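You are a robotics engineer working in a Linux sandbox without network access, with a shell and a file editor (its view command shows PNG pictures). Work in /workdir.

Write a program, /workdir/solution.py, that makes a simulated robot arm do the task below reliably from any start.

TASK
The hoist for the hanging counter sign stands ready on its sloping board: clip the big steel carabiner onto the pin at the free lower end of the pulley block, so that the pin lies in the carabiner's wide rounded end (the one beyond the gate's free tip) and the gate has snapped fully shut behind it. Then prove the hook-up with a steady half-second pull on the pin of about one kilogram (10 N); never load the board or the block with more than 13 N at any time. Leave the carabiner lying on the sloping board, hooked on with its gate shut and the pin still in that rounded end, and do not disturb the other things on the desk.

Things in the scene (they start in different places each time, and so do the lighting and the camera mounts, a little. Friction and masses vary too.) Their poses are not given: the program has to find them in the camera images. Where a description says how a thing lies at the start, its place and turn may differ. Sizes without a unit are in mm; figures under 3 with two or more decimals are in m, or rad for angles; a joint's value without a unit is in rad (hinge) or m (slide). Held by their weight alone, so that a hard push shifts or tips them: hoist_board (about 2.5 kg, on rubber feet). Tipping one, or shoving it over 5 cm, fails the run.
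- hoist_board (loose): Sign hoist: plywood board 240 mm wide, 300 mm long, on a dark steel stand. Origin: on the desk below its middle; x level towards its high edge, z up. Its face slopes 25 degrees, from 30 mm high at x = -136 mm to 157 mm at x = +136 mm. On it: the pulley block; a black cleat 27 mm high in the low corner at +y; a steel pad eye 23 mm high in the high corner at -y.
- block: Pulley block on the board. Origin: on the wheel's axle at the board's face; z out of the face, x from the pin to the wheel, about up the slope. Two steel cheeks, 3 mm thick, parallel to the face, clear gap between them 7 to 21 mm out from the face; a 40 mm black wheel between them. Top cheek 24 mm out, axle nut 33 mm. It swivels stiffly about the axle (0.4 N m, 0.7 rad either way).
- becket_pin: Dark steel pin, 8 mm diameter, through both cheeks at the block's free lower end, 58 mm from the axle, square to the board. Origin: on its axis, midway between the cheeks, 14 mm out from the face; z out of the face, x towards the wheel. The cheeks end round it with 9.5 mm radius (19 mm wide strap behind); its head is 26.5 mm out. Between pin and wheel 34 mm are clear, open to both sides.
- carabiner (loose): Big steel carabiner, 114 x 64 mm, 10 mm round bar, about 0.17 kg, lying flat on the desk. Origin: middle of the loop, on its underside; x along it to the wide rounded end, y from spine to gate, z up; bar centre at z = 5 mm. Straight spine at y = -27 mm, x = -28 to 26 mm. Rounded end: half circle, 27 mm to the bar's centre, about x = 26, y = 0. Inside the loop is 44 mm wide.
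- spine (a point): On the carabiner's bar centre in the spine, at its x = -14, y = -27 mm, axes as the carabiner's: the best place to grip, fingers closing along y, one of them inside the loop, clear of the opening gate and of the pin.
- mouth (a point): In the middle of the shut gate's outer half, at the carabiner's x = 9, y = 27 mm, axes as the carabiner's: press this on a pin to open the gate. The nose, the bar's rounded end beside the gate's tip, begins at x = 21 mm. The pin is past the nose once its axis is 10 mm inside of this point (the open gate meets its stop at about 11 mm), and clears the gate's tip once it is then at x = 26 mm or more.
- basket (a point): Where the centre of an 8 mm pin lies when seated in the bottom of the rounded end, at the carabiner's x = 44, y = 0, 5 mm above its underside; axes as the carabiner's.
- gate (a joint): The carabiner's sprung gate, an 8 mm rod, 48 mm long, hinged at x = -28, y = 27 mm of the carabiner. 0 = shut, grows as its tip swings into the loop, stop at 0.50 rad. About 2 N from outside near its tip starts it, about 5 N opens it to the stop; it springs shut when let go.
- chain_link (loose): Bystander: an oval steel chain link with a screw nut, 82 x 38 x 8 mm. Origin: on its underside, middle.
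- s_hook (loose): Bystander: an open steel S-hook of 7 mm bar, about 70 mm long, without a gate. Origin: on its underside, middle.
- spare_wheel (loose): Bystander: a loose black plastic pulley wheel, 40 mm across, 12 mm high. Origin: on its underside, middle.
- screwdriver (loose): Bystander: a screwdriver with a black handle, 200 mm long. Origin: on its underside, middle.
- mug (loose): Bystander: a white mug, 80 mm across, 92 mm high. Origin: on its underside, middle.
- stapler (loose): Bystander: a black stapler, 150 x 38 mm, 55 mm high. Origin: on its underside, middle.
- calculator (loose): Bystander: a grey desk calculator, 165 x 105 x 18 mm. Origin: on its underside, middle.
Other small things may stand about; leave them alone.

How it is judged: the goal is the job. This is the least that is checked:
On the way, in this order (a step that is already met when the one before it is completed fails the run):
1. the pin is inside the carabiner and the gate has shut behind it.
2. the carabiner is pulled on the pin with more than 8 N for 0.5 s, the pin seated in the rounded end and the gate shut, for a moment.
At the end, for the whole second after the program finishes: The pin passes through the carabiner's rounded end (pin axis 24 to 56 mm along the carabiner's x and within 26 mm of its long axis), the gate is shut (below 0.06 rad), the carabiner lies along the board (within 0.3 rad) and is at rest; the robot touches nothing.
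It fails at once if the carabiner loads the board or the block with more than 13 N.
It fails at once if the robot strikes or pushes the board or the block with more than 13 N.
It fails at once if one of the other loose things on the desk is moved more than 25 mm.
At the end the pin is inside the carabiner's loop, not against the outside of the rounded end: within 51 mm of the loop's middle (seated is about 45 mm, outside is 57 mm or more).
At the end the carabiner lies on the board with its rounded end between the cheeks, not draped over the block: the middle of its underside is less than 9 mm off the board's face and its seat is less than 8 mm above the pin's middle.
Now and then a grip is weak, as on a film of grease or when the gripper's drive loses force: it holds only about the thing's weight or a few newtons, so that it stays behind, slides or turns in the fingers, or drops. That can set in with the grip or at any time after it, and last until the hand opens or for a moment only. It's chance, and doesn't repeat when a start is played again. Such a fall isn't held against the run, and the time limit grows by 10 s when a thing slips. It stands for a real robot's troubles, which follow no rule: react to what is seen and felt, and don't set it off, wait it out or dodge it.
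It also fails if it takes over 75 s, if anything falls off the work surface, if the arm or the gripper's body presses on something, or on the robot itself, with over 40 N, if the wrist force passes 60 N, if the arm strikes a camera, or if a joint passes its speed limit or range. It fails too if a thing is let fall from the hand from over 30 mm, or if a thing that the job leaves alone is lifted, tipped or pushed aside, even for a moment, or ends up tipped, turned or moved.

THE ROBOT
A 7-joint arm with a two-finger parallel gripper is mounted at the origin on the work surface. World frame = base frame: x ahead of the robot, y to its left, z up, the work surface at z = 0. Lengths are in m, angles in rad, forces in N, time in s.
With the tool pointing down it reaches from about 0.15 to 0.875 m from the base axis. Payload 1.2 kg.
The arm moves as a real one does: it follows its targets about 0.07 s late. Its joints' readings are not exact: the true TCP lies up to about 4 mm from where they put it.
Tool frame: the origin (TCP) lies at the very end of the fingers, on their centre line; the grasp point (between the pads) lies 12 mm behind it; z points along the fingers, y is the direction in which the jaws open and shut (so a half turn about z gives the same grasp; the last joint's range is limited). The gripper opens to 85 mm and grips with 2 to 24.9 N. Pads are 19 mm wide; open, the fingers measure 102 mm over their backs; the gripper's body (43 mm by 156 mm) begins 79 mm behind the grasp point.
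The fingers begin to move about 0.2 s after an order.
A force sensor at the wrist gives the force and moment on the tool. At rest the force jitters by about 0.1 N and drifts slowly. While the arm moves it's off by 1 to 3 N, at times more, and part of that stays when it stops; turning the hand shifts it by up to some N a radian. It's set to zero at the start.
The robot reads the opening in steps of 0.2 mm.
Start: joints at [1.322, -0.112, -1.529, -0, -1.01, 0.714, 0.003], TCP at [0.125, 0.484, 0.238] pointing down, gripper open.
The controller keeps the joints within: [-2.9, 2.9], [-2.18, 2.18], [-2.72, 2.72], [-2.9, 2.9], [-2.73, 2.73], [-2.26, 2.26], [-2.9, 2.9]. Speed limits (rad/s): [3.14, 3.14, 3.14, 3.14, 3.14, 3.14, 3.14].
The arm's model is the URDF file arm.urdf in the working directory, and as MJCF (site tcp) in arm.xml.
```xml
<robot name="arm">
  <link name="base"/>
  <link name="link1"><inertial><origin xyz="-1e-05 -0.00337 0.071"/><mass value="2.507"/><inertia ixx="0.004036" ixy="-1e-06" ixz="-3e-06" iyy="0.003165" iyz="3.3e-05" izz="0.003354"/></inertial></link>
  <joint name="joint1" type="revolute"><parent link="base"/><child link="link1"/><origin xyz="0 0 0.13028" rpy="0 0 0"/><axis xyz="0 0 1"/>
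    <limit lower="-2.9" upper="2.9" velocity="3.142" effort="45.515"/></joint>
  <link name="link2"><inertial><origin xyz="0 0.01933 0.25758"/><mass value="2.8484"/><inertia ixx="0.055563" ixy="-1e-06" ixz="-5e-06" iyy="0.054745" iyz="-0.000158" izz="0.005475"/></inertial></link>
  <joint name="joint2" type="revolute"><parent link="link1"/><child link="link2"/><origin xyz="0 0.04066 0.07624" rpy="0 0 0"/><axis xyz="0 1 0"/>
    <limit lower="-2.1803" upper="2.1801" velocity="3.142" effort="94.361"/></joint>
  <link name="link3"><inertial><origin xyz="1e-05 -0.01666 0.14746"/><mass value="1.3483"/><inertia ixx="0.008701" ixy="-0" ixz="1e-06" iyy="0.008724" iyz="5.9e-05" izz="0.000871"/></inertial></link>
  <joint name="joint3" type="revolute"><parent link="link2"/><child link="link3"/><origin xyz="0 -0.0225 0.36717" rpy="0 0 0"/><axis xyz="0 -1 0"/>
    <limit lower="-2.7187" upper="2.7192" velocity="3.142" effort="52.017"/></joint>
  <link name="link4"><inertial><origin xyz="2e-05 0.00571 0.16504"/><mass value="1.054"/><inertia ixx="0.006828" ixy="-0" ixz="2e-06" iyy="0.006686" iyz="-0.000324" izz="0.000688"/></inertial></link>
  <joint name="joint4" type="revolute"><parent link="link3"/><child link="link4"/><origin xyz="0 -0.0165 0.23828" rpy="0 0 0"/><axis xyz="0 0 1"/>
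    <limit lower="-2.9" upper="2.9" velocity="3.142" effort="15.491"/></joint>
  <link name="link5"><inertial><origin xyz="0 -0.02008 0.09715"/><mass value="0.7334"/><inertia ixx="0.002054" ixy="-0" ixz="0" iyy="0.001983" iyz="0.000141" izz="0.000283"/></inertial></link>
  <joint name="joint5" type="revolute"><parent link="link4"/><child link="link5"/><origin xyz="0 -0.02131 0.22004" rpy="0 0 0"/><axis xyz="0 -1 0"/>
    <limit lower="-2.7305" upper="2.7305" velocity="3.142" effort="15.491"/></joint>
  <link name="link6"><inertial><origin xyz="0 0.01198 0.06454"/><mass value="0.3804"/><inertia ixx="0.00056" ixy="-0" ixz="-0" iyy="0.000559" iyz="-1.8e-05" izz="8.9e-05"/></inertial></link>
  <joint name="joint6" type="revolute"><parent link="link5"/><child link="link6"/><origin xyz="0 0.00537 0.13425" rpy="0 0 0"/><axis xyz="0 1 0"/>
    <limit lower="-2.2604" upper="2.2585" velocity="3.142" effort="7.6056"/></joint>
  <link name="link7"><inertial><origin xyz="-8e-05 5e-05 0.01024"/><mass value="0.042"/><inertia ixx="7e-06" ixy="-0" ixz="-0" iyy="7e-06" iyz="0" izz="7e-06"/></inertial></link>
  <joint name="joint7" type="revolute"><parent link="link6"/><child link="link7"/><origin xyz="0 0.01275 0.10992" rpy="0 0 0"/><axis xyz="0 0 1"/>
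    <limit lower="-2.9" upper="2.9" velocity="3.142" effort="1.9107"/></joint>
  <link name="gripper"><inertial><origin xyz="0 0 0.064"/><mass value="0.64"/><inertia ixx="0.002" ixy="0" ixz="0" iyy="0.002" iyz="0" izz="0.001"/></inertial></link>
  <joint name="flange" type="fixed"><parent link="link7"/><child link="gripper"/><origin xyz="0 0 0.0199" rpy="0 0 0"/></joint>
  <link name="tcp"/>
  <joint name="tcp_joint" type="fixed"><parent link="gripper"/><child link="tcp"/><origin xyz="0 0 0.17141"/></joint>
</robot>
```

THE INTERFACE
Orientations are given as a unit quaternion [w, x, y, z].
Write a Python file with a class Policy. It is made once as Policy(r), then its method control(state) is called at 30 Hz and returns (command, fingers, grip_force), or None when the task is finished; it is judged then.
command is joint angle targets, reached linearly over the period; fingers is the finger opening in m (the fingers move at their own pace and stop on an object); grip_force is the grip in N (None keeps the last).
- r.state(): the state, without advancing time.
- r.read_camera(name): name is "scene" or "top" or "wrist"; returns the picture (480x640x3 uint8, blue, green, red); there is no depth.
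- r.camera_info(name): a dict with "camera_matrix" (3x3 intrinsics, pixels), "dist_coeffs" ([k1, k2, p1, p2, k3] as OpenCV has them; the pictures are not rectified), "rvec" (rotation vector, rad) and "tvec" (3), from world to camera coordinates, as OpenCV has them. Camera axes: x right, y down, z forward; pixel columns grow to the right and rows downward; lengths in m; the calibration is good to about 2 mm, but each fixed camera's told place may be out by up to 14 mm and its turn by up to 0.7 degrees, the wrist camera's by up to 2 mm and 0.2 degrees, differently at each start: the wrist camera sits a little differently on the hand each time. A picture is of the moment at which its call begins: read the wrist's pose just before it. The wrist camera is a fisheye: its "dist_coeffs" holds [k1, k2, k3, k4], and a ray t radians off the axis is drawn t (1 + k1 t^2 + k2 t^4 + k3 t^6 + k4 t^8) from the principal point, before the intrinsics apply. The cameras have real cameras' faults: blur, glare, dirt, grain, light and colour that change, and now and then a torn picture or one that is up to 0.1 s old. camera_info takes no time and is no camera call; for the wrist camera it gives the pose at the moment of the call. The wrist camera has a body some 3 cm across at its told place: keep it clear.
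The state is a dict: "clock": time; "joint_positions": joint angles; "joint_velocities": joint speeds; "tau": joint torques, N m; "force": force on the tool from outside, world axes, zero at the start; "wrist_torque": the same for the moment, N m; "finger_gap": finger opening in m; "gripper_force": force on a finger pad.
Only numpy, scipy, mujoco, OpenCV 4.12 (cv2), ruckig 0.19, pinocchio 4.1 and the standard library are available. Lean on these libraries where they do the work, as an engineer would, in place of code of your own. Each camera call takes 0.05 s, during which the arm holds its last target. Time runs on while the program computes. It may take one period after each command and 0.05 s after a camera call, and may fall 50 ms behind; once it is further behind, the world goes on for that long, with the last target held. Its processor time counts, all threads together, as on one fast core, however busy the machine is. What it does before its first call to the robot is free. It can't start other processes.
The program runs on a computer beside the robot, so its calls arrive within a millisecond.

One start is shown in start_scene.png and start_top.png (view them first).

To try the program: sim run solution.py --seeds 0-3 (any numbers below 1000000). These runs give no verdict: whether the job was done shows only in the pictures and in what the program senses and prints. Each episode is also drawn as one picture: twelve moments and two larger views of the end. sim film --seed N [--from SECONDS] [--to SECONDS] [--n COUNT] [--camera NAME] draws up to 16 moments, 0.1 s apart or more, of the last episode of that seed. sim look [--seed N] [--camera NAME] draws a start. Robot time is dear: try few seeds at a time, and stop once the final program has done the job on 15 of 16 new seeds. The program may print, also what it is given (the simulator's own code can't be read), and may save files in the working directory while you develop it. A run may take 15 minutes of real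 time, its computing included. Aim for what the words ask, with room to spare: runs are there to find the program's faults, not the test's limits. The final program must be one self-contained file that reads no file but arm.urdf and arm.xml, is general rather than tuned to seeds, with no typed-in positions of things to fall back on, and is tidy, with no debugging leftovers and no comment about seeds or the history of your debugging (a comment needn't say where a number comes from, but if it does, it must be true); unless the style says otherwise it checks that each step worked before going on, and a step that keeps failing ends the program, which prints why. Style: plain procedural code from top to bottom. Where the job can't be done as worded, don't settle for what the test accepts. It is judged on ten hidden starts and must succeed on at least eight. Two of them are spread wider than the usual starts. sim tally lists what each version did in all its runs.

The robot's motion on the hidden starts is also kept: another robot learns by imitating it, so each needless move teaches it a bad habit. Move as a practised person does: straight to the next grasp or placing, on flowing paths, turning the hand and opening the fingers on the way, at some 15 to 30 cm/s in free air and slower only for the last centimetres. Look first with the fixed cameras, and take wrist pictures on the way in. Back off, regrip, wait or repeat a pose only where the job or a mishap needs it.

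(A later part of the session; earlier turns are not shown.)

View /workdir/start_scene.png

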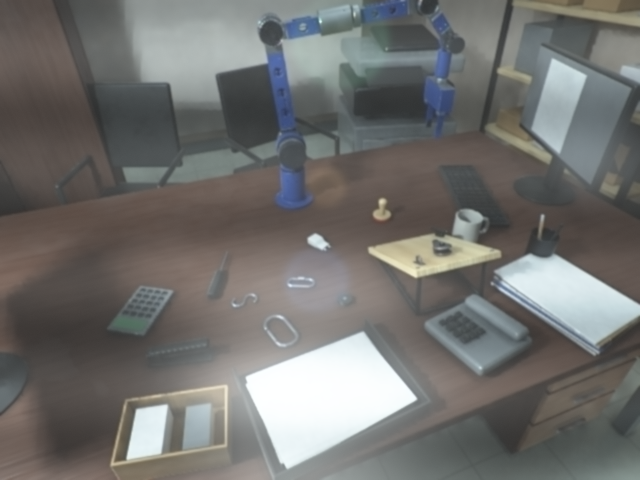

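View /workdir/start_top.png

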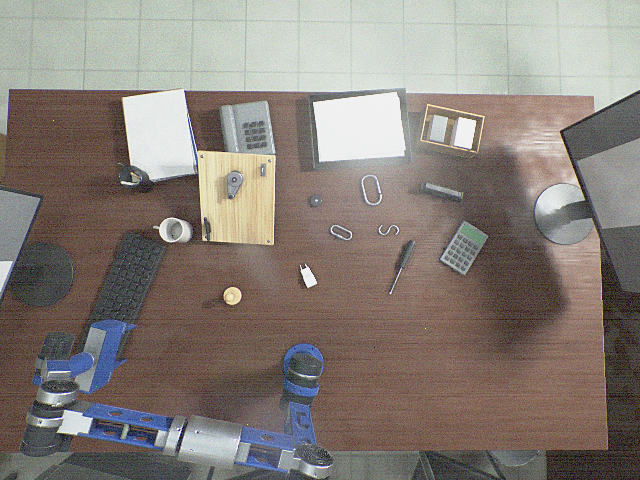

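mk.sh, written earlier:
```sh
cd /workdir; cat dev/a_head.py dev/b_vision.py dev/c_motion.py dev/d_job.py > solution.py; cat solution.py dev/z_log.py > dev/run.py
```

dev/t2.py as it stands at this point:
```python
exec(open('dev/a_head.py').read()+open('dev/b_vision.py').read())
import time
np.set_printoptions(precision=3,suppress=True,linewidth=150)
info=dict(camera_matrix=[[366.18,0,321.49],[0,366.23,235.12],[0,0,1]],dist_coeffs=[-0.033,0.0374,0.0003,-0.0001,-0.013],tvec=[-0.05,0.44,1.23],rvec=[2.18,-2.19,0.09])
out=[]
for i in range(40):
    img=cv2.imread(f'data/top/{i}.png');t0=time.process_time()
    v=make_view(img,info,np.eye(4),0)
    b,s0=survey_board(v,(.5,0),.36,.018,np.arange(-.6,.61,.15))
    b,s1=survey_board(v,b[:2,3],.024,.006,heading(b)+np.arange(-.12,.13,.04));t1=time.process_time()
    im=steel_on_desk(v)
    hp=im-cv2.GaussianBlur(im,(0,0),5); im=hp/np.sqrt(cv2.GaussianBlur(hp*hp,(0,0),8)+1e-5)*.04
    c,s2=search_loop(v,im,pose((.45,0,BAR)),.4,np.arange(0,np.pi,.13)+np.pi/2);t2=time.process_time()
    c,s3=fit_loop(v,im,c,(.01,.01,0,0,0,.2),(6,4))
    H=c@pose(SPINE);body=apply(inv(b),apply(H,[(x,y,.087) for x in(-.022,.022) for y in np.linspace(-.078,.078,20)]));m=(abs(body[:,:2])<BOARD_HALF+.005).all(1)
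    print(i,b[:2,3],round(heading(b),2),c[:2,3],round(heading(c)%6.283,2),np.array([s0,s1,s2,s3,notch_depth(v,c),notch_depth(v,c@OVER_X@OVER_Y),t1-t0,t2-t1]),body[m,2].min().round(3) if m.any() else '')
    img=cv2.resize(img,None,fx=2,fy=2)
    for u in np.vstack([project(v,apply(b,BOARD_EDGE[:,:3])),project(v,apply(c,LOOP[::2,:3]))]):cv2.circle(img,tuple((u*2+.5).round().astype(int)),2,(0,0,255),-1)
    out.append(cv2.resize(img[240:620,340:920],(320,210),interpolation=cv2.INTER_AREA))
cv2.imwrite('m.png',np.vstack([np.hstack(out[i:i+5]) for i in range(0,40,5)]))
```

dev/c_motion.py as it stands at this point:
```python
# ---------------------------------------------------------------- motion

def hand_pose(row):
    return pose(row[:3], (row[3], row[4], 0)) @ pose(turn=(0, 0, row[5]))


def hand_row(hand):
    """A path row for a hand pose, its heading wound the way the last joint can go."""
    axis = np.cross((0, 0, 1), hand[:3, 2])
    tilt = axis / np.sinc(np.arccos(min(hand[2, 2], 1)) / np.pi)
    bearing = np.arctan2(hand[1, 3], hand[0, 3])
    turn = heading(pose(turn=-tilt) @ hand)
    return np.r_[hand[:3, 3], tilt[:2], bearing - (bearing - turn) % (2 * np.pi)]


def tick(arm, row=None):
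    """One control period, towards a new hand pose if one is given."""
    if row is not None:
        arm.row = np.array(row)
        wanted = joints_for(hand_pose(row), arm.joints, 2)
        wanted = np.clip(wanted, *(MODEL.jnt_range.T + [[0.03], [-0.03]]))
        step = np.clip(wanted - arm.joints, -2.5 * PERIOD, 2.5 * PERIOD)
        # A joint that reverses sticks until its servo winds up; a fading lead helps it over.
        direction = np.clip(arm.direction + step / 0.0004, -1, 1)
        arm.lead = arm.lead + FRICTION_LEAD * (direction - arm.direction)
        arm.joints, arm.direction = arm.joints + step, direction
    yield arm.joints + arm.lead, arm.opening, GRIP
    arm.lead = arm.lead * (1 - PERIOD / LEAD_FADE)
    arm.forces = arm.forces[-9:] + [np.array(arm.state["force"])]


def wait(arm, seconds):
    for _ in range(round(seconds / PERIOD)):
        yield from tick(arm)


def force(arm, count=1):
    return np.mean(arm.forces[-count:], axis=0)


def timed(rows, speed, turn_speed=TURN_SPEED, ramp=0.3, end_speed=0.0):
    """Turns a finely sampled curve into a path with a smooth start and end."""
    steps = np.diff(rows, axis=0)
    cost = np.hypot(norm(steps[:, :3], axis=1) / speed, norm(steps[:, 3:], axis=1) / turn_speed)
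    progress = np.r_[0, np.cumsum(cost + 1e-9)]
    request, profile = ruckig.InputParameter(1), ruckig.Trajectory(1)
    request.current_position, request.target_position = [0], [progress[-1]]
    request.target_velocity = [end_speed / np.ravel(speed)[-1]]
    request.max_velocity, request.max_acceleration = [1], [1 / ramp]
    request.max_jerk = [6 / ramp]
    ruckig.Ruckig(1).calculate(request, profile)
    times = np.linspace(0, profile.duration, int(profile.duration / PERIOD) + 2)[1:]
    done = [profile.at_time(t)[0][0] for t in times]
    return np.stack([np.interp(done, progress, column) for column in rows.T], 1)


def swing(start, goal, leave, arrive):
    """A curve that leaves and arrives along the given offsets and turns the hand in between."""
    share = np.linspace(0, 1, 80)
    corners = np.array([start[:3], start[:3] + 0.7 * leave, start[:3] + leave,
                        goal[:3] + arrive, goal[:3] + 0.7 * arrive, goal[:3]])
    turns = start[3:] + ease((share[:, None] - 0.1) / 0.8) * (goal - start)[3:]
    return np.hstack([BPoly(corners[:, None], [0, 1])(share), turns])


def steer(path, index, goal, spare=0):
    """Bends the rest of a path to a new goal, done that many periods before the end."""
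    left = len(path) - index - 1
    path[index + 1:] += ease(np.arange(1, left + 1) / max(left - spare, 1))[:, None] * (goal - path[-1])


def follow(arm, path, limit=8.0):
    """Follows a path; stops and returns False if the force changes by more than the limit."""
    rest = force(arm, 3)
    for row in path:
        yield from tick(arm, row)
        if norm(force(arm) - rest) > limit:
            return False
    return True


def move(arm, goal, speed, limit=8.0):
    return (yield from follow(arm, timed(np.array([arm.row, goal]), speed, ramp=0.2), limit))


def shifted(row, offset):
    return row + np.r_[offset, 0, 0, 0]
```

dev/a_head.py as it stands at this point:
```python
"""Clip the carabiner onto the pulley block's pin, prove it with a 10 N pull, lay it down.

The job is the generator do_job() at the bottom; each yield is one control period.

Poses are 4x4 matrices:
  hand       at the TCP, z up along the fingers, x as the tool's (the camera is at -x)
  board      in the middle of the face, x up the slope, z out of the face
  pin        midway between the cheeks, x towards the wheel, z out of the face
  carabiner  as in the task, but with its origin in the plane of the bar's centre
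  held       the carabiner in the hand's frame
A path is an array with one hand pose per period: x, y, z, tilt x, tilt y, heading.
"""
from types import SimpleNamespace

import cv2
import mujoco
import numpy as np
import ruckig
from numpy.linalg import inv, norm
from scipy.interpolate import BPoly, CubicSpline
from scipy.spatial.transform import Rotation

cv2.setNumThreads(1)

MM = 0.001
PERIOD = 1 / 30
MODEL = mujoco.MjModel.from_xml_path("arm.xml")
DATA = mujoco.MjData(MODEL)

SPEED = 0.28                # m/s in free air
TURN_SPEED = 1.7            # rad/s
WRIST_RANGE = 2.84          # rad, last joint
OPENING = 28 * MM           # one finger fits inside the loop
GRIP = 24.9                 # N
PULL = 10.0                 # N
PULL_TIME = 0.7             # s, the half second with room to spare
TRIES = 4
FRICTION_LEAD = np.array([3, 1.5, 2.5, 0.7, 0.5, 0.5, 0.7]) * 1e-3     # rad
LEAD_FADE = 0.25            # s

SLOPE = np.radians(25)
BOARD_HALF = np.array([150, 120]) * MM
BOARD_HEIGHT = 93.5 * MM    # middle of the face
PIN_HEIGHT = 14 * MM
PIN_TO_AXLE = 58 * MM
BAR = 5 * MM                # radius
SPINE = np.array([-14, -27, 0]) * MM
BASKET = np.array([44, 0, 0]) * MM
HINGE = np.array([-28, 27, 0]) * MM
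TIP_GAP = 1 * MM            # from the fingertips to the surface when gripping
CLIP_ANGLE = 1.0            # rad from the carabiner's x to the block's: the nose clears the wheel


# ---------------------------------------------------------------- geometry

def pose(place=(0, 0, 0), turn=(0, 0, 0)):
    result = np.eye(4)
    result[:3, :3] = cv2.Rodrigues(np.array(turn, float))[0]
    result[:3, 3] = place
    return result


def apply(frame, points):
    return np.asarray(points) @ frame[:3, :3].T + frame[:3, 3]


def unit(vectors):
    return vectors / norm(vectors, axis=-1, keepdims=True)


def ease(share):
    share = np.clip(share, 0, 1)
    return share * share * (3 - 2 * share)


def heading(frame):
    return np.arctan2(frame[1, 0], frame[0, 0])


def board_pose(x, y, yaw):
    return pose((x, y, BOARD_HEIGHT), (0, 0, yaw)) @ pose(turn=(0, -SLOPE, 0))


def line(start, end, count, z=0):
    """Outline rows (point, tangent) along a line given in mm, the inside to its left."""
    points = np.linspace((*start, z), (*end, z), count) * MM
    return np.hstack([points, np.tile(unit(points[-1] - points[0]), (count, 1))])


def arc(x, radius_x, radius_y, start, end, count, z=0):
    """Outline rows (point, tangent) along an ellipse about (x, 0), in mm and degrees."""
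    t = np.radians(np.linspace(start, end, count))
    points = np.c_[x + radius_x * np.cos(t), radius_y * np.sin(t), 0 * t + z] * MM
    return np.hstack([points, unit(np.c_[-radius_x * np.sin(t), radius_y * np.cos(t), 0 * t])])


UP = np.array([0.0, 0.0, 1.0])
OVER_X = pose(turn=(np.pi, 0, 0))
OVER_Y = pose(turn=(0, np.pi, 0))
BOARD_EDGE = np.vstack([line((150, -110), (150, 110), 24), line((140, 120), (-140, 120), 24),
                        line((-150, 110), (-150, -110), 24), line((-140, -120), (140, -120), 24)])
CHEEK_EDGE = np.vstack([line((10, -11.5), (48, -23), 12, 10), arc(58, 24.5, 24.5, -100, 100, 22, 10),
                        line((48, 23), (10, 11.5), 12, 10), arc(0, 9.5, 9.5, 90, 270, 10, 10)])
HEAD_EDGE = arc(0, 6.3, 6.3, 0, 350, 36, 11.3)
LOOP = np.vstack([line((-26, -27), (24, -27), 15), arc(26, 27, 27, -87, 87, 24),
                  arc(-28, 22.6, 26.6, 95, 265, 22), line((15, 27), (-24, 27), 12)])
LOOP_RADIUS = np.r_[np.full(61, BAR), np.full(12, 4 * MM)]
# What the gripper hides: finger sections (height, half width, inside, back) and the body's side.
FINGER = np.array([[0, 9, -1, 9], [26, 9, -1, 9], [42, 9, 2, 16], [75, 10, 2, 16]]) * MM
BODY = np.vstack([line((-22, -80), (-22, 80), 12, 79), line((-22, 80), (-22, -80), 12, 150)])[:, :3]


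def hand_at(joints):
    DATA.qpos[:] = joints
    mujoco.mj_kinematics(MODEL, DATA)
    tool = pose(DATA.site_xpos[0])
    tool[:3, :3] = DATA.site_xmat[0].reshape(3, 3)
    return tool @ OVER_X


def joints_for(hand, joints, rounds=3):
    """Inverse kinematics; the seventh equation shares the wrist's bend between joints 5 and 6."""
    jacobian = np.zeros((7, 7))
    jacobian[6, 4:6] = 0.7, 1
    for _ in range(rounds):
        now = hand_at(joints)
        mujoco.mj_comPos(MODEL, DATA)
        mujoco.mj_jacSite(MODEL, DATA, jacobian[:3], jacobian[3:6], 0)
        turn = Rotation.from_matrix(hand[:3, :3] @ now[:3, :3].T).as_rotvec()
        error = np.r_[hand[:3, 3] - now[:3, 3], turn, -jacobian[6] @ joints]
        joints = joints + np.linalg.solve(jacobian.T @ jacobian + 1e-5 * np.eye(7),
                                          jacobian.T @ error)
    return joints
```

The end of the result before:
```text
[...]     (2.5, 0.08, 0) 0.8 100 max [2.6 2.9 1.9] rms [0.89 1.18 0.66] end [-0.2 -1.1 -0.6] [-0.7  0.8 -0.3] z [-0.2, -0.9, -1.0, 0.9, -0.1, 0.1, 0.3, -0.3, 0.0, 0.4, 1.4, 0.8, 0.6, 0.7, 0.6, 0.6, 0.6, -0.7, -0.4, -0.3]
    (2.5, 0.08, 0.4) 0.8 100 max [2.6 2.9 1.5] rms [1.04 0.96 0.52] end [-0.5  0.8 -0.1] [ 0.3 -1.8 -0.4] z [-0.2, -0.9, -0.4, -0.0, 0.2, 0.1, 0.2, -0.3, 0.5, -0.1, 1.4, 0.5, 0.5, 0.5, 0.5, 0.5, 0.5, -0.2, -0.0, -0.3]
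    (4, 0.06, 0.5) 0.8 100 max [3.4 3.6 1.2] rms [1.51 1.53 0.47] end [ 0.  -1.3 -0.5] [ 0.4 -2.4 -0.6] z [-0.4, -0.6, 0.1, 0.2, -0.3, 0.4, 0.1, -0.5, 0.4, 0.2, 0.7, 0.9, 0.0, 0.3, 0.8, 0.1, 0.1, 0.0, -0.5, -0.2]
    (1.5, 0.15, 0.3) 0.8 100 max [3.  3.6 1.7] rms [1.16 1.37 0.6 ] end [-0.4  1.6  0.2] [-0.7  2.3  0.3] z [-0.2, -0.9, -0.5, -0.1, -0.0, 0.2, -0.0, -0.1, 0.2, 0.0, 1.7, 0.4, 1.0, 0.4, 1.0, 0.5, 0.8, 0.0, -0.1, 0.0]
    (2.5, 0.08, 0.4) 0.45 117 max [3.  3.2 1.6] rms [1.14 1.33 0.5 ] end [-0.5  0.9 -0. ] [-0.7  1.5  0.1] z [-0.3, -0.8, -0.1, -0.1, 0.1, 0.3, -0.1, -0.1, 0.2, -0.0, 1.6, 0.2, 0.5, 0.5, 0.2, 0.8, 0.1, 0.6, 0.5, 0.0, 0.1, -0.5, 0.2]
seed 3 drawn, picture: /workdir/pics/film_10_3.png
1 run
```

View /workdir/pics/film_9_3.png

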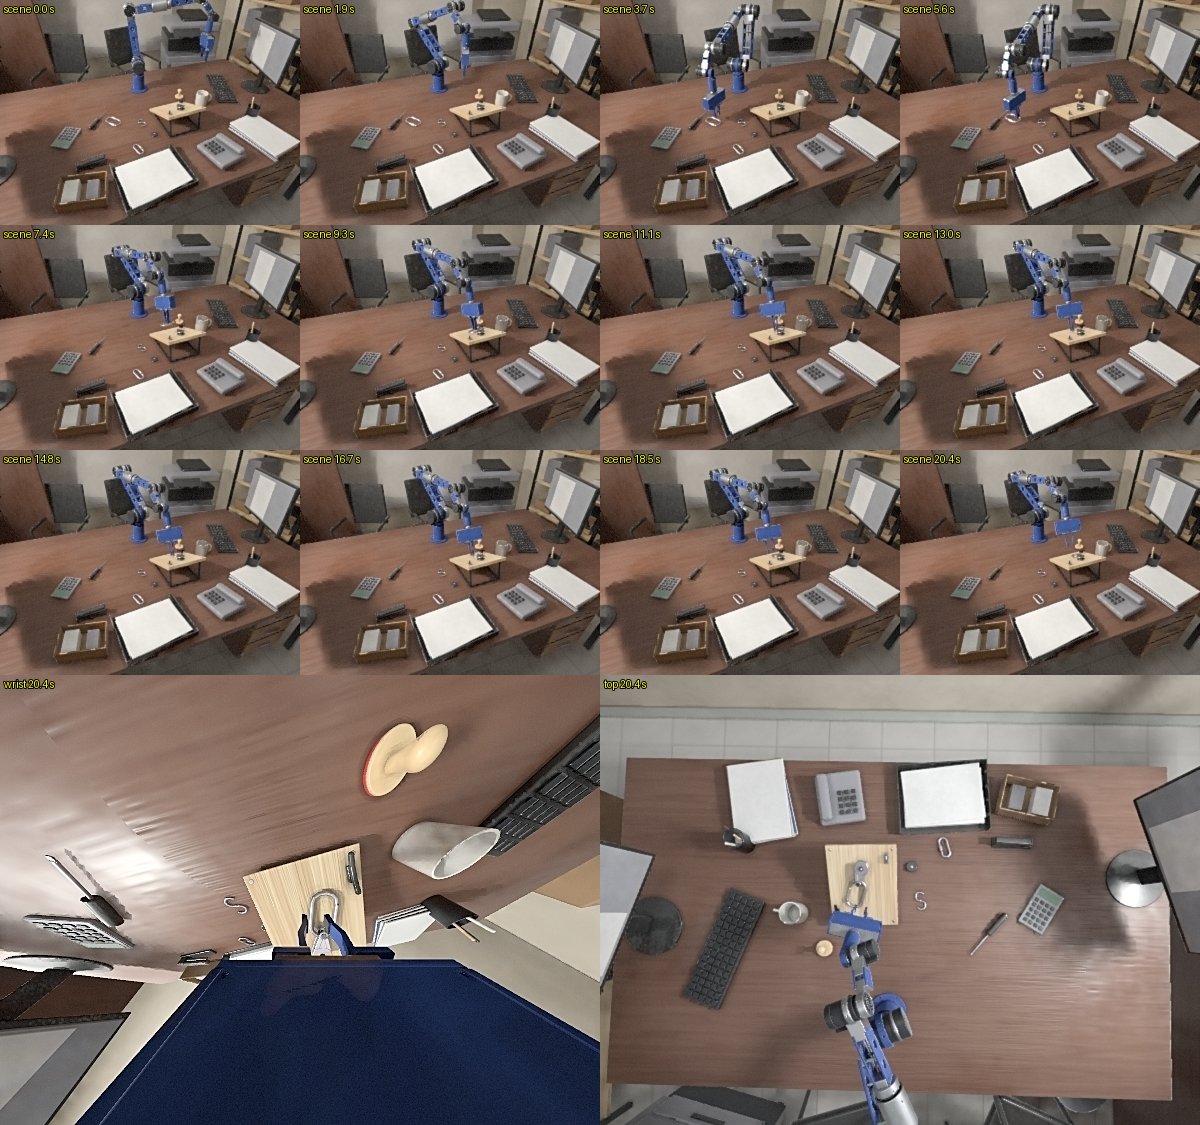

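```bash
cd /workdir; mkdir -p data/w; for s in $(seq 0 47); do f=$(sim look --seed $s --camera wrist | awk '{print $2}'); mv $f data/w/$s.png; done; python3 -c "
import cv2,numpy as np
im=[cv2.putText(cv2.resize(cv2.imread(f'data/w/{i}.png'),(240,180),interpolation=cv2.INTER_LINEAR),str(i),(5,170),0,.6,(0,255,255),2) for i in range(48)]
a=np.vstack([np.hstack(im[i:i+8]) for i in range(0,48,8)]);b=cv2.imread('pics/film_8_3.png')[675:]
cv2.imwrite('m.png',np.vstack([a,np.pad(b,((0,0),(0,720),(0,0)))]))
"
```

View /workdir/m.png

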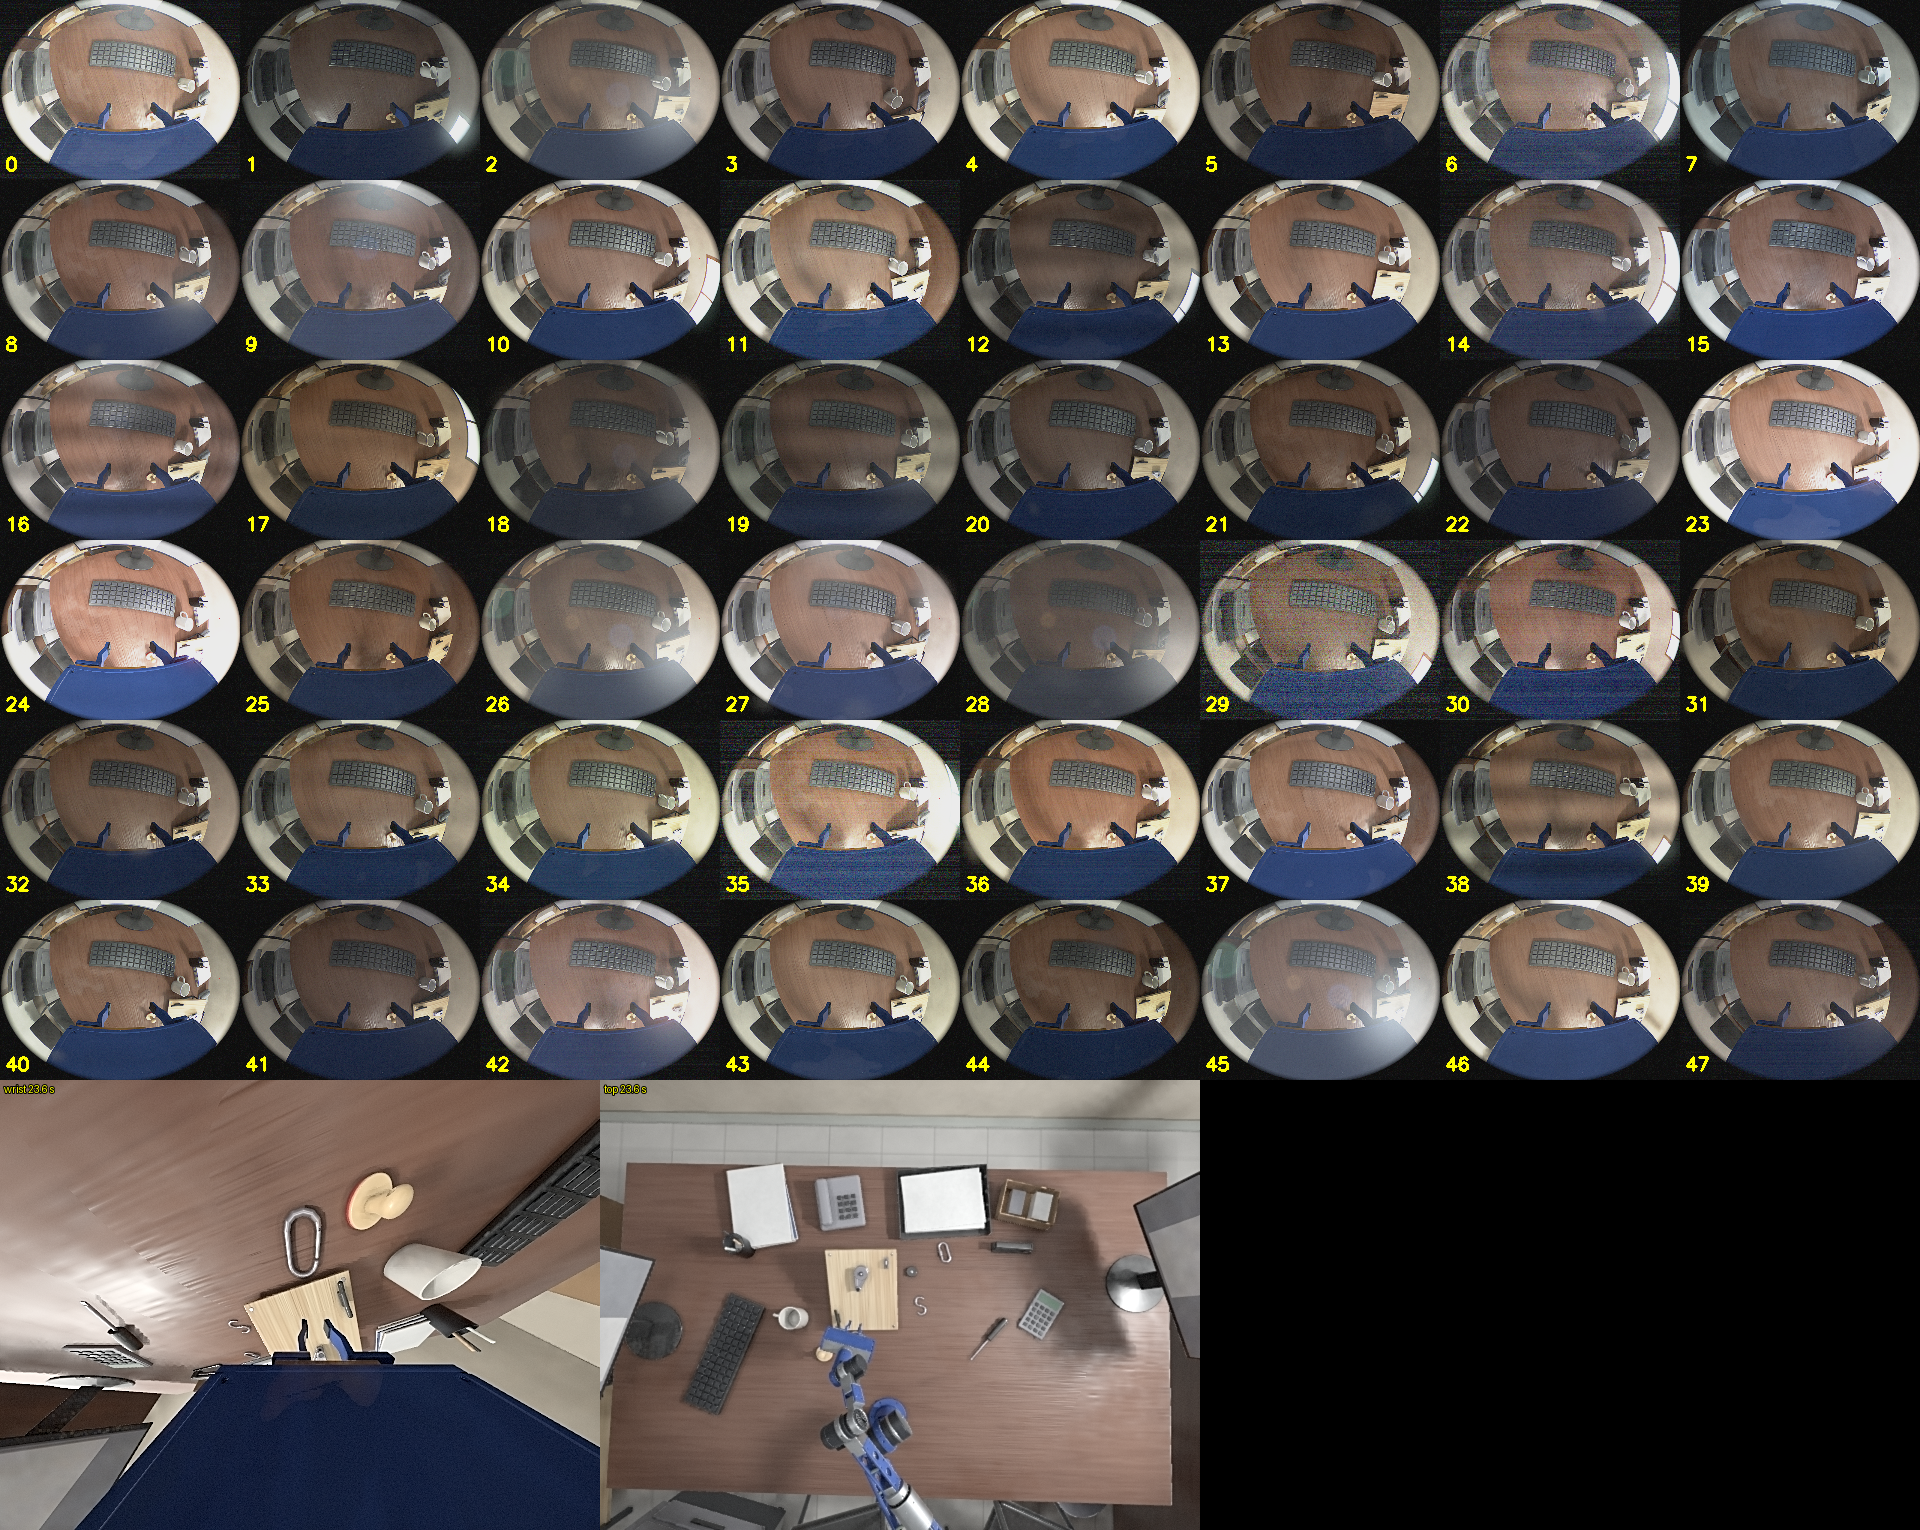

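```bash
cd /workdir; python3 - <<'E'
s=open('dev/a_head.py').read()
a=s.index('FRICTION_LEAD');b=s.index('\nSLOPE')
s=s[:a]+s[b:]
s=s.replace("CLIP_ANGLE = 1.0 ","CLIP_ANGLE = 0.9 ")
s=s.replace('''clears the wheel
''','''clears the wheel
# The pin's way through the carabiner: x and y in mm, and the share of the clip angle that is left.
STAND_OFF = (6, 57)
PIN_WAY = [(10, 46, 1), (11, 36, 1), (12, 26, 1), (15.5, 16, 1), (26, 11, 0.97),
           (31, 7, 0.8), (33, 3, 0.5), (36, 0.5, 0.18), (40, 0, 0)]
''')
open('dev/a_head.py','w').write(s)

s=open('dev/c_motion.py').read()
a=s.index('def tick');b=s.index('def wait')
s=s[:a]+'''def tick(arm, row=None, hold_height=False):
    """One control period, towards a new hand pose if one is given.

    Joint friction puts the hand off its path by more than the cheeks allow, so between them
    the height, as the joints read it, is corrected by feedback.
    """
    if row is not None:
        arm.row = np.array(row)
    hand = hand_pose(arm.row)
    sag = (arm.places[0] - hand_now(arm)[:3, 3]) @ hand[:3, 2]
    sag = np.clip(sag, -2 * MM, 2 * MM) if hold_height else 0
    arm.boost += 0.08 * (2.5 * sag - arm.boost)
    arm.places = arm.places[-2:] + [arm.row[:3]]
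    wanted = joints_for(hand @ pose((arm.boost + 0.4 * sag) * UP), arm.joints, 2)
    wanted = np.clip(wanted, MODEL.jnt_range[:, 0] + 0.03, MODEL.jnt_range[:, 1] - 0.03)
    arm.joints = arm.joints + np.clip(wanted - arm.joints, -2.5 * PERIOD, 2.5 * PERIOD)
    yield arm.joints, arm.opening, arm.grip
    arm.forces = arm.forces[-14:] + [np.array(arm.state["force"])]


def hand_now(arm):
    return hand_at(arm.state["joint_positions"])


def holding(arm):
    return arm.opening == 0 and arm.state["finger_gap"] > 5 * MM


'''+s[b:]
a=s.index('def swing');b=s.index('def steer')
s=s[:a]+'''def swing(start, goal, leave, arrive, board):
    """A curve that leaves and arrives along the given offsets and turns the hand in between.

    It is raised until a carabiner in the hand would keep clear of the board and what is on it.
    """
    share = np.linspace(0, 1, 81)
    turns = start[3:] + ease((share[:, None] - 0.1) / 0.8) * (goal - start)[3:]
    load, to_board = apply(held_pose(True), LOOP[::9, :3]), inv(board)
    for extra in np.arange(0, 0.3, 0.03):
        out, back = leave + extra * UP, arrive + 0.4 * extra * UP
        corners = np.array([start[:3], start[:3] + 0.7 * out, start[:3] + out,
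                            goal[:3] + back, goal[:3] + 0.7 * back, goal[:3]])
        rows = np.hstack([BPoly(corners[:, None], [0, 1])(share), turns])
        points = np.array([apply(to_board @ hand_pose(row), load) for row in rows[::3]])
        over = (abs(points[..., :2]) < BOARD_HALF + 12 * MM).all(-1)
        from_ends = np.minimum(*(norm(rows[::3, :3] - end[:3], axis=1) for end in (start, goal)))
        low = points[..., 2] < np.minimum(0.05, 0.5 * from_ends)[:, None]
        if not (over & low)[from_ends > 0.02].any():
            break
    return rows


def brake(arm, path, index):
    """Comes smoothly to rest along a path."""
    for ahead in np.cumsum(np.linspace(0.85, 0.1, 6)):
        yield from tick(arm, [np.interp(index + ahead, range(len(path)), c) for c in path.T])


def bumped(arm):
    return norm(force(arm) - arm.forces[0]) > FORCE_GUARD


'''+s[b:]
a=s.index('def follow');b=s.index('def shifted')
s=s[:a]+'''def follow(arm, path, limit=FORCE_GUARD, hold_height=False, rest=None):
    """Follows a path; stops and returns False if the force leaves its rest value by the limit."""
    rest = force(arm, 3) if rest is None else rest
    for row in path:
        yield from tick(arm, row, hold_height)
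        if norm(force(arm) - rest) > limit:
            yield from give_way(arm, rest)
            return False
    return True


def give_way(arm, rest):
    """Yields to the force on the hand until it is back at its rest value."""
    yield from tick(arm, np.r_[hand_now(arm)[:3, 3], arm.row[3:]])
    for _ in range(20):
        load = force(arm) - rest
        if norm(load) < 2:
            break
        yield from tick(arm, shifted(arm.row, 0.015 * PERIOD * unit(load)))


def move(arm, goal, speed, **guard):
    return (yield from follow(arm, timed(np.array([arm.row, goal]), speed, ramp=0.2), **guard))


'''+s[b:]
open('dev/c_motion.py','w').write(s)
s=open('dev/a_head.py').read().replace("TRIES = 4\n","FORCE_GUARD = 7.5           # N, an unexpected force that stops a move\nTRIES = 5\n");open('dev/a_head.py','w').write(s)

s=open('dev/b_vision.py').read()
s=s.rstrip()+'''


def right_way_round(view, carabiner, turns):
    """Of the look-alike turns of the loop, the one that shows the notch; the first if unclear."""
    depths = np.array([notch_depth(view, carabiner @ turn) for turn in turns])
    depths[0] = 1.3 * depths[0] + 0.03
    return carabiner @ turns[depths.argmax()]


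def gate_angle(view, carabiner):
    """The angle about its hinge at which the gate's outer half is seen."""
    angles = np.arange(-0.06, 0.52, 0.02)
    probes = probes_across(line((22, 0), (42, 0), 9), -2 * MM, 2 * MM, -6 * MM, 6 * MM)
    values = sample(steel_on_board(view), project(view, [
        apply(carabiner @ pose(HINGE, (0, 0, -angle)), probes) for angle in angles]))
    return angles[(values @ (1, 1, -1, -1)).sum(1).argmax()]


def steel_on_board(view):
    return view.grey


def see_hoist(view, board):
    """Board and pin from a wrist picture, or None if it does not show them well."""
    yaws = heading(board) + np.array([-0.05, 0, 0.05])
    board, _ = survey_board(view, board[:2, 3], 0.036, 0.006, yaws)
    board, board_share = fit_board(view, board, (0.02, 0.02, 0.02, 0.003, 0.003, 0.05), (12, 6, 3, 3))
    pin, pin_share = fit_pin(view, search_pin(view, board))
    show('board', board, board_share); show('   pin', pin, pin_share)
    if board_share > 0.4 and pin_share > 0.35 and abs(board[2, 3] - BOARD_HEIGHT) < 8 * MM:
        return SimpleNamespace(board=board, pin=pin)
    return None


def see_held(view, held, images):
    """Where the carabiner is in the hand, or None if it is not about where it should be."""
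    spread = (4 * MM, 1.5 * MM, 1.5 * MM, 0.04, 0.04, 0.02)
    for image in images:
        seen, share = fit_loop(view, image(view), view.hand @ held, spread, (6, 3, 3))
        seen = inv(view.hand) @ seen
        show('held', seen, share)
        if share > 0.45 and norm(apply(seen - held, LOOP[:, :3]), axis=1).max() < 8 * MM:
            return seen
    return None


'''
open('dev/b_vision.py','w').write(s)
E
cat > dev/d_job.py <<'E'
# ---------------------------------------------------------------- the steps

def show(name, T, *more):
    print(name, (T[:3, 3] * 1000).round(1), Rotation.from_matrix(T[:3, :3]).as_euler('ZYX', degrees=True).round(1), np.round(more, 2))


def held_pose(face_up):
    """The carabiner gripped by its spine, its loop on the side that the camera sees."""
    return pose(GRIP_DEPTH * UP) @ (np.eye(4) if face_up else OVER_Y) @ pose(-SPINE)


def grip_row(carabiner):
    """The hand at the spine. Where the wrist falls short, closing turns the carabiner the rest."""
    row = hand_row(carabiner @ inv(held_pose(carabiner[2, 2] > 0)))
    if carabiner[2, 3] < ON_DESK:
        middle = np.arctan2(row[1], row[0]) - np.pi
        row[5] = np.clip(row[5], middle - WRIST_RANGE, middle + WRIST_RANGE)
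    return row


def on_pin(pin, held, x, y, angle):
    """The hand when the pin is at the carabiner's x, y (mm) and the block points along angle."""
    side = np.eye(4) if held[2, 2] > 0 else OVER_X
    carabiner = pin @ side @ pose(turn=(0, 0, -angle)) @ pose((-x * MM, -y * MM, 0))
    return hand_row(carabiner @ inv(held))


def pull_angle(arm, pin, held):
    """As nearly in line with the block as the wrist can turn."""
    joints = arm.joints
    for angle in np.linspace(CLIP_ANGLE, 0, 31):
        joints = joints_for(hand_pose(on_pin(pin, held, 44, 0, angle)), joints)
        if abs(joints[6]) > WRIST_RANGE:
            return angle + CLIP_ANGLE / 30
    return 0.0


def hooked(carabiner, pin):
    """Whether the pin passes through the rounded end."""
    x, y, z = (inv(carabiner) @ pin)[:3, 3] / MM
    return x > 24 and np.hypot(x - 26, y) < 24 and abs(z) < 7


def look_over_desk(arm):
    """Board, pin and carabiner from a fixed camera, good to a few centimetres."""
    for camera in ("top", "top", "scene") * 2:
        view = take_picture(arm, camera)
        board, _ = survey_board(view, WORK_MIDDLE, 0.36, 0.018, np.arange(-0.75, 0.76, 0.15))
        yaws = heading(board) + np.arange(-0.12, 0.13, 0.04)
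        board, board_score = survey_board(view, board[:2, 3], 0.024, 0.006, yaws)
        carabiner, score = search_loop(view, steel_on_desk(view), pose((*WORK_MIDDLE, BAR)),
                                       WORK_REACH, HALF_TURN)
        show('top board', board, board_score); show('top car', carabiner, score)
        if board_score > 0.5 and score > 0.55:
            hoist = SimpleNamespace(board=board, pin=search_pin(view, board))
            return hoist, right_way_round(view, carabiner, LOOK_ALIKES[:2])
        yield from wait(arm, 0.2)
    return None, None


def look_for_carabiner(arm, hoist):
    """After a mishap: the best match on the desk or on the board in any camera."""
    for _ in range(3):
        yield from wait(arm, 0.2)
        found = []
        for camera in ("wrist", "top", "scene"):
            view = take_picture(arm, camera)
            for image, plane, reach in (
                    (steel_on_desk(view), pose((*WORK_MIDDLE, BAR)), WORK_REACH),
                    (steel_on_board(view), hoist.board @ pose(7 * MM * UP), 0.12)):
                found.append((*search_loop(view, image, plane, reach, HALF_TURN), view))
                show(camera, *found[-1][:2])
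            carabiner, score, view = max(found, key=lambda match: match[1])
            if score > 0.7:
                break
        if score > 0.45:
            return right_way_round(view, carabiner, LOOK_ALIKES)
    return None


def see_lying(view, carabiner, reach):
    """The carabiner near where it is thought to lie, or None."""
    on_desk = carabiner[2, 3] < ON_DESK
    image = steel_on_desk(view) if on_desk else steel_on_board(view)
    seen, score = search_loop(view, image, carabiner, reach, np.arange(-0.32, 0.33, 0.08))
    spread = (0.01, 0.01, 4 * MM if on_desk else 0, 0, 0, 0.2)
    seen, share = fit_loop(view, image, seen, spread, (6, 3, 3))
    show('lying', seen, score, share, *[notch_depth(view, seen @ t) for t in LOOK_ALIKES])
    if on_desk:
        seen[2, 3] = BAR
    return seen if share > 0.5 else None


def reach_for(arm, hoist, carabiner, turns):
    """Brings the open fingers round the spine, taking wrist pictures on the way.

    Returns whether it got there, and the hoist and the carabiner as now seen.
    """
    arm.opening, arm.grip = OPENING, GRIP
    above = (5 * MM if carabiner[2, 3] < ON_DESK else MM) * UP
    goal = shifted(grip_row(carabiner), above)
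    way = (goal - arm.row)[:3]
    distance = min(norm(way[:2]), 0.16)
    leave = way * (0.45, 0.45, 0) + max(0, distance + way[2]) * UP
    arrive = max(distance, 0.04) * hand_pose(goal)[:3, 2]
    path = timed(swing(arm.row, goal, leave, arrive, hoist.board), SPEED, end_speed=TOUCH_SPEED)
    look_at, sightings = 0.21, 0
    for index, row in enumerate(path):
        yield from tick(arm, row)
        if bumped(arm):
            print("The hand bumped into something on its way to the carabiner.")
            yield from give_way(arm, arm.forces[0])
            return False, hoist, carabiner
        left = norm((path[-1] - row)[:3])
        if left > look_at:
            continue
        view = take_picture(arm, "wrist")
        if left > 0.12:
            hoist = see_hoist(view, hoist.board) or hoist
        seen = see_lying(view, carabiner, 0.045)
        if seen is not None:
            carabiner = right_way_round(view, seen, turns) if sightings == 0 else seen
            sightings += 1
            goal = shifted(grip_row(carabiner), above)
        if norm((goal - path[-1])[2:]) > 0.6 or (sightings == 0 and left < 0.06):
            yield from brake(arm, path, index)
            return False, hoist, carabiner
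        steer(path, index, goal, spare=3)
        if seen is None:
            look_at = left - 0.03 if left > 0.06 else -1
        else:
            look_at = 0.09 if left > 0.12 else -1
    return True, hoist, carabiner


def grip(arm, on_desk):
    """On the desk the fingertips first feel for it, which fixes how deep the bar is held."""
    if on_desk:
        rest = force(arm, 2)
        while force(arm)[2] - rest[2] < 2.5 and arm.row[2] > -8 * MM:
            yield from tick(arm, shifted(arm.row, -TOUCH_SPEED * PERIOD * UP))
        arm.row[2] = hand_now(arm)[2, 3] + 1.3 * MM
    for _ in range(2):
        arm.opening, firm = 0, 0
        for _ in range(25):
            yield from tick(arm)
            firm = firm + 1 if arm.state["gripper_force"] > 0.7 * GRIP else 0
            if firm == 3:
                return abs(arm.state["finger_gap"] - 2 * BAR) < 2.5 * MM
        print("The grip is weak.")
        yield from let_go(arm)
    return False


def let_go(arm):
    arm.opening, arm.grip = OPENING, GRIP
    for _ in range(20):
        if arm.state["finger_gap"] > 0.7 * OPENING:
            break
        yield from tick(arm)


def withdraw(arm):
    yield from let_go(arm)
    yield from move(arm, shifted(arm.row, 0.08 * unit(UP + hand_pose(arm.row)[:3, 2])), 0.2, limit=12)


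def stand_off(pin, held):
    return shifted(on_pin(pin, held, *STAND_OFF, CLIP_ANGLE), 4 * MM * pin[:3, 2])


def carry(arm, hoist, held):
    """Lifts the carabiner and brings its gate before the pin, watching that it stays put.

    Returns whether it got there, and the hoist as now seen.
    """
    start = arm.row
    path = timed(swing(start, stand_off(hoist.pin, held), 0.14 * UP, 0.07 * hoist.pin[:3, 2],
                       hoist.board), SPEED)
    lifted = np.argmax(path[:, 2] > start[2] + 0.035)
    nearing = np.argmax(norm((path - path[-1])[:, :3], axis=1) < 0.075)
    looks, doubt = {lifted, nearing}, False
    for index, row in enumerate(path):
        yield from tick(arm, row)
        lost = not holding(arm)
        if index > lifted + 12 and bumped(arm):
            print("The carabiner bumped into something on its way.")
            yield from give_way(arm, arm.forces[0])
            return False, hoist
        if index in looks and not lost:
            view = take_picture(arm, "wrist")
            unseen = see_held(view, held, (steel_on_board, steel_on_desk)) is None
            lost, doubt = unseen and doubt, unseen
            if doubt:
                looks.add(index + 3)
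            if index == nearing:
                hoist = see_hoist(view, hoist.board) or hoist
                steer(path, index, stand_off(hoist.pin, held))
        if lost:
            print("The carabiner slipped in the fingers.")
            yield from brake(arm, path, index)
            return False, hoist
    return True, hoist


def set_down(arm, hoist, home):
    """Lays the carabiner where the hand pose home picked it up.

    It may hang from its spine, so the hand comes down on a quarter circle about the gate's place.
    """
    hand = hand_pose(home)
    height = arm.row[2] - home[2]
    near = norm((arm.row - home)[:2]) < 0.05
    top = np.arcsin(np.clip(height / 0.075, 0.1, 0.95)) if near else 1.25
    rows = np.array([shifted(home, 0.054 * (1 - np.cos(a)) * hand[:3, 1]
                             + (0.075 * np.sin(a) + 2 * MM) * UP) for a in np.linspace(top, 0, 30)])
    if near:
        yield from move(arm, rows[0], 0.15)
    else:
        leave = 0.1 * hand_pose(arm.row)[:3, 2]
        yield from follow(arm, timed(swing(arm.row, rows[0], leave, 0.1 * UP, hoist.board), SPEED), 12)
    rest, stuck = force(arm, 3), 0
    for row in timed(rows, 0.06, ramp=0.15):
        yield from tick(arm, row)
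        while norm(force(arm) - rest) > 6 and stuck < 30:
            arm.grip, stuck = 4.0, stuck + 1    # it stands on the desk: let it turn in the fingers
            yield from tick(arm)


def aim(arm, hoist, held):
    """Pin and carabiner from one still picture, so that the camera's own error cancels."""
    for _ in range(4):
        for _ in range(5):
            yield from tick(arm, hold_height=True)
        view = take_picture(arm, "wrist")
        seen_hoist, seen_held = see_hoist(view, hoist.board), see_held(view, held, [steel_on_board])
        if not holding(arm):
            break
        if seen_hoist and seen_held is not None:
            return seen_hoist, seen_held
    print("The pin or the carabiner is not seen where it should be.")
    return hoist, None


def clip(arm, pin, held):
    """Presses the gate on the pin, slips the pin round the nose and turns in line with the block.

    Returns whether the carabiner is on the pin; if not, it is back where it began.
    """
    last = pull_angle(arm, pin, held)
    knots = [arm.row] + [on_pin(pin, held, x, y, last + share * (CLIP_ANGLE - last))
                         for x, y, share in PIN_WAY]
    curve = CubicSpline(np.linspace(0, 1, len(knots)), knots, bc_type="natural")
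    rows = curve(np.linspace(0, 1, 200))
    rest = force(arm, 3)
    if (yield from follow(arm, timed(rows, 0.032, 0.9, 0.15), hold_height=True)):
        return True
    print("The carabiner was blocked on its way onto the pin.")
    reached = norm((rows - arm.row) * (1, 1, 1, 0, 0, 0.1), axis=1).argmin()
    back = np.vstack([arm.row, rows[reached::-1]])
    return not (yield from follow(arm, timed(back, 0.025, 0.7, 0.15), hold_height=True, rest=rest))


def gate_is_shut(arm, held):
    """Checks by a picture that the carabiner has not slipped and that its gate has shut."""
    for _ in range(3):
        for _ in range(4):
            yield from tick(arm, hold_height=True)
        view = take_picture(arm, "wrist")
        seen = see_held(view, held, [steel_on_board])
        if seen is not None: print('gate', gate_angle(view, view.hand @ seen))
        if seen is not None and gate_angle(view, view.hand @ seen) < 0.05:
            return True
    print("The carabiner has slipped or its gate is not shut.")
    return False


def prove(arm, pin, held):
    """Pulls on the pin under force control and eases off; returns whether the pull was held."""
    start, rest = arm.row, force(arm, 4)
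    down, normal = -(hand_pose(start) @ held)[:3, 0], pin[:3, 2]
    steady = 0.0
    for _ in range(round(5 / PERIOD)):
        load = force(arm, 2) - rest
        pull = -load @ down
        steady = steady + PERIOD if pull > PULL - (1.3 if steady else 0.7) else 0.0
        travel = (hand_now(arm)[:3, 3] - start[:3]) @ down
        if steady > PULL_TIME or travel > 14 * MM or norm(load) > 12:
            break
        speed = min(3.5 * MM * (PULL - pull), 12 * MM)
        yield from tick(arm, shifted(arm.row, PERIOD * (speed * down + MM * (load @ normal) * normal)))
    print('pull', steady, travel, load)
    if steady <= PULL_TIME:
        print("The carabiner did not hold the pull.")
    for _ in range(40):
        pull = (rest - force(arm)) @ down
        if pull < 1.5:
            break
        yield from tick(arm, shifted(arm.row, -PERIOD * min(5 * MM * pull, 30 * MM) * down))
    return steady > PULL_TIME


def lay_down(arm, pin, held):
    """Lowers the rounded end onto the lower cheek and the narrow end onto the board."""
    carabiner = hand_pose(arm.row) @ held
    seat = pose(apply(carabiner, BASKET))
    tip = pose(-1.5 * MM * pin[:3, 2], LYING_PITCH * np.cross(carabiner[:3, 0], pin[:3, 2]))
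    carabiner = seat @ tip @ inv(seat) @ carabiner
    yield from move(arm, hand_row(carabiner @ inv(held)), 0.02, limit=5, hold_height=True)
    return carabiner


def inspect(arm, hoist, carabiner):
    """After letting go: the hoist, the carabiner if it is hooked on, and whether its gate is shut."""
    for _ in range(3):
        yield from wait(arm, 0.13)
        view = take_picture(arm, "wrist")
        seen = see_lying(view, carabiner, 0.03)
        if seen is not None: show('pin in car', inv(seen) @ hoist.pin, gate_angle(view, seen))
        if seen is not None and hooked(seen, hoist.pin) and gate_angle(view, seen) < 0.05:
            return seen
    return None


# ---------------------------------------------------------------- the job

def do_job(arm):
    hoist, carabiner = yield from look_over_desk(arm)
    if hoist is None:
        print("Stopped: the fixed cameras do not show the board and the carabiner.")
        return
    home, turns, proved = grip_row(carabiner), LOOK_ALIKES[:2], False

    for _ in range(TRIES):
        if carabiner is None:
            carabiner, turns = (yield from look_for_carabiner(arm, hoist)), LOOK_ALIKES
        if carabiner is None:
            print("Stopped: the carabiner is nowhere to be seen.")
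            return

        # Take it by the spine.
        going, hoist, carabiner = yield from reach_for(arm, hoist, carabiner, turns)
        on_desk, clipped = carabiner[2, 3] < ON_DESK, hooked(carabiner, hoist.pin)
        going = going and (yield from grip(arm, on_desk))
        if not going:
            yield from withdraw(arm)
            carabiner = None
            continue
        held = held_pose(carabiner[2, 2] > 0)
        if on_desk:
            home = arm.row

        # Clip it on, or raise it off the board if it is on already.
        if clipped:
            angle = pull_angle(arm, hoist.pin, held)
            yield from move(arm, on_pin(hoist.pin, held, *PIN_WAY[-1][:2], angle), 0.02, hold_height=True)
        else:
            proved = False
            going, hoist = yield from carry(arm, hoist, held)
            for _ in range(2):
                if going and not clipped:
                    hoist, seen = yield from aim(arm, hoist, held)
                    going = seen is not None
                    if going:
                        held = seen
                        clipped = yield from clip(arm, hoist.pin, held)
        if not clipped:
            if holding(arm):
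                yield from set_down(arm, hoist, home)
            yield from withdraw(arm)
            carabiner = None
            continue

        # Prove the hook-up and leave it lying.
        if (yield from gate_is_shut(arm, held)):
            proved = yield from prove(arm, hoist.pin, held)
        carabiner = yield from lay_down(arm, hoist.pin, held)
        yield from withdraw(arm)
        carabiner = yield from inspect(arm, hoist, carabiner)
        if proved and carabiner is not None:
            print("Done: the carabiner is hooked on, proved and lying on the board.")
            return
    print(f"Stopped: the carabiner was not hooked on and proved in {TRIES} tries.")


class Policy:
    def __init__(self, r):
        state = r.state()
        joints = np.array(state["joint_positions"])
        row = hand_row(hand_at(joints))
        self.arm = SimpleNamespace(robot=r, state=state, joints=joints, row=row, places=[row[:3]],
                                   boost=0.0, opening=OPENING, grip=GRIP, forces=[np.zeros(3)])
        self.job = do_job(self.arm)

    def control(self, state):
        self.arm.state = state
        return next(self.job, None)
E
python3 - <<'E'
s=open('/workdir/dev/a_head.py').read()
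s=s.replace("TIP_GAP = 1 * MM            # from the fingertips to the surface when gripping\n","GRIP_DEPTH = 4.3 * MM       # from the fingertips to the bar's centre\nON_DESK = 15 * MM           # a carabiner lower than this is not on the board\nLYING_PITCH = 0.06          # rad, with the rounded end on the lower cheek\n")
s=s.replace("TURN_SPEED =","TOUCH_SPEED = 0.012         # m/s\nTURN_SPEED =")
s=s.replace("\nSLOPE =","\nWORK_MIDDLE = (0.48, 0.0)   # what the arm can reach ahead of it is searched\nWORK_REACH = 0.44\nSLOPE =")
s=s.replace("BOARD_EDGE = ","LOOK_ALIKES = [np.eye(4), OVER_X @ OVER_Y, OVER_X, OVER_Y]     # the last two lie face down\nHALF_TURN = np.arange(np.pi / 2, 3 * np.pi / 2, 0.13)\nBOARD_EDGE = ")
open('/workdir/dev/a_head.py','w').write(s)
E
sh dev/mk.sh; time sim run dev/run.py --seeds 18,23,28,29,35,45
```

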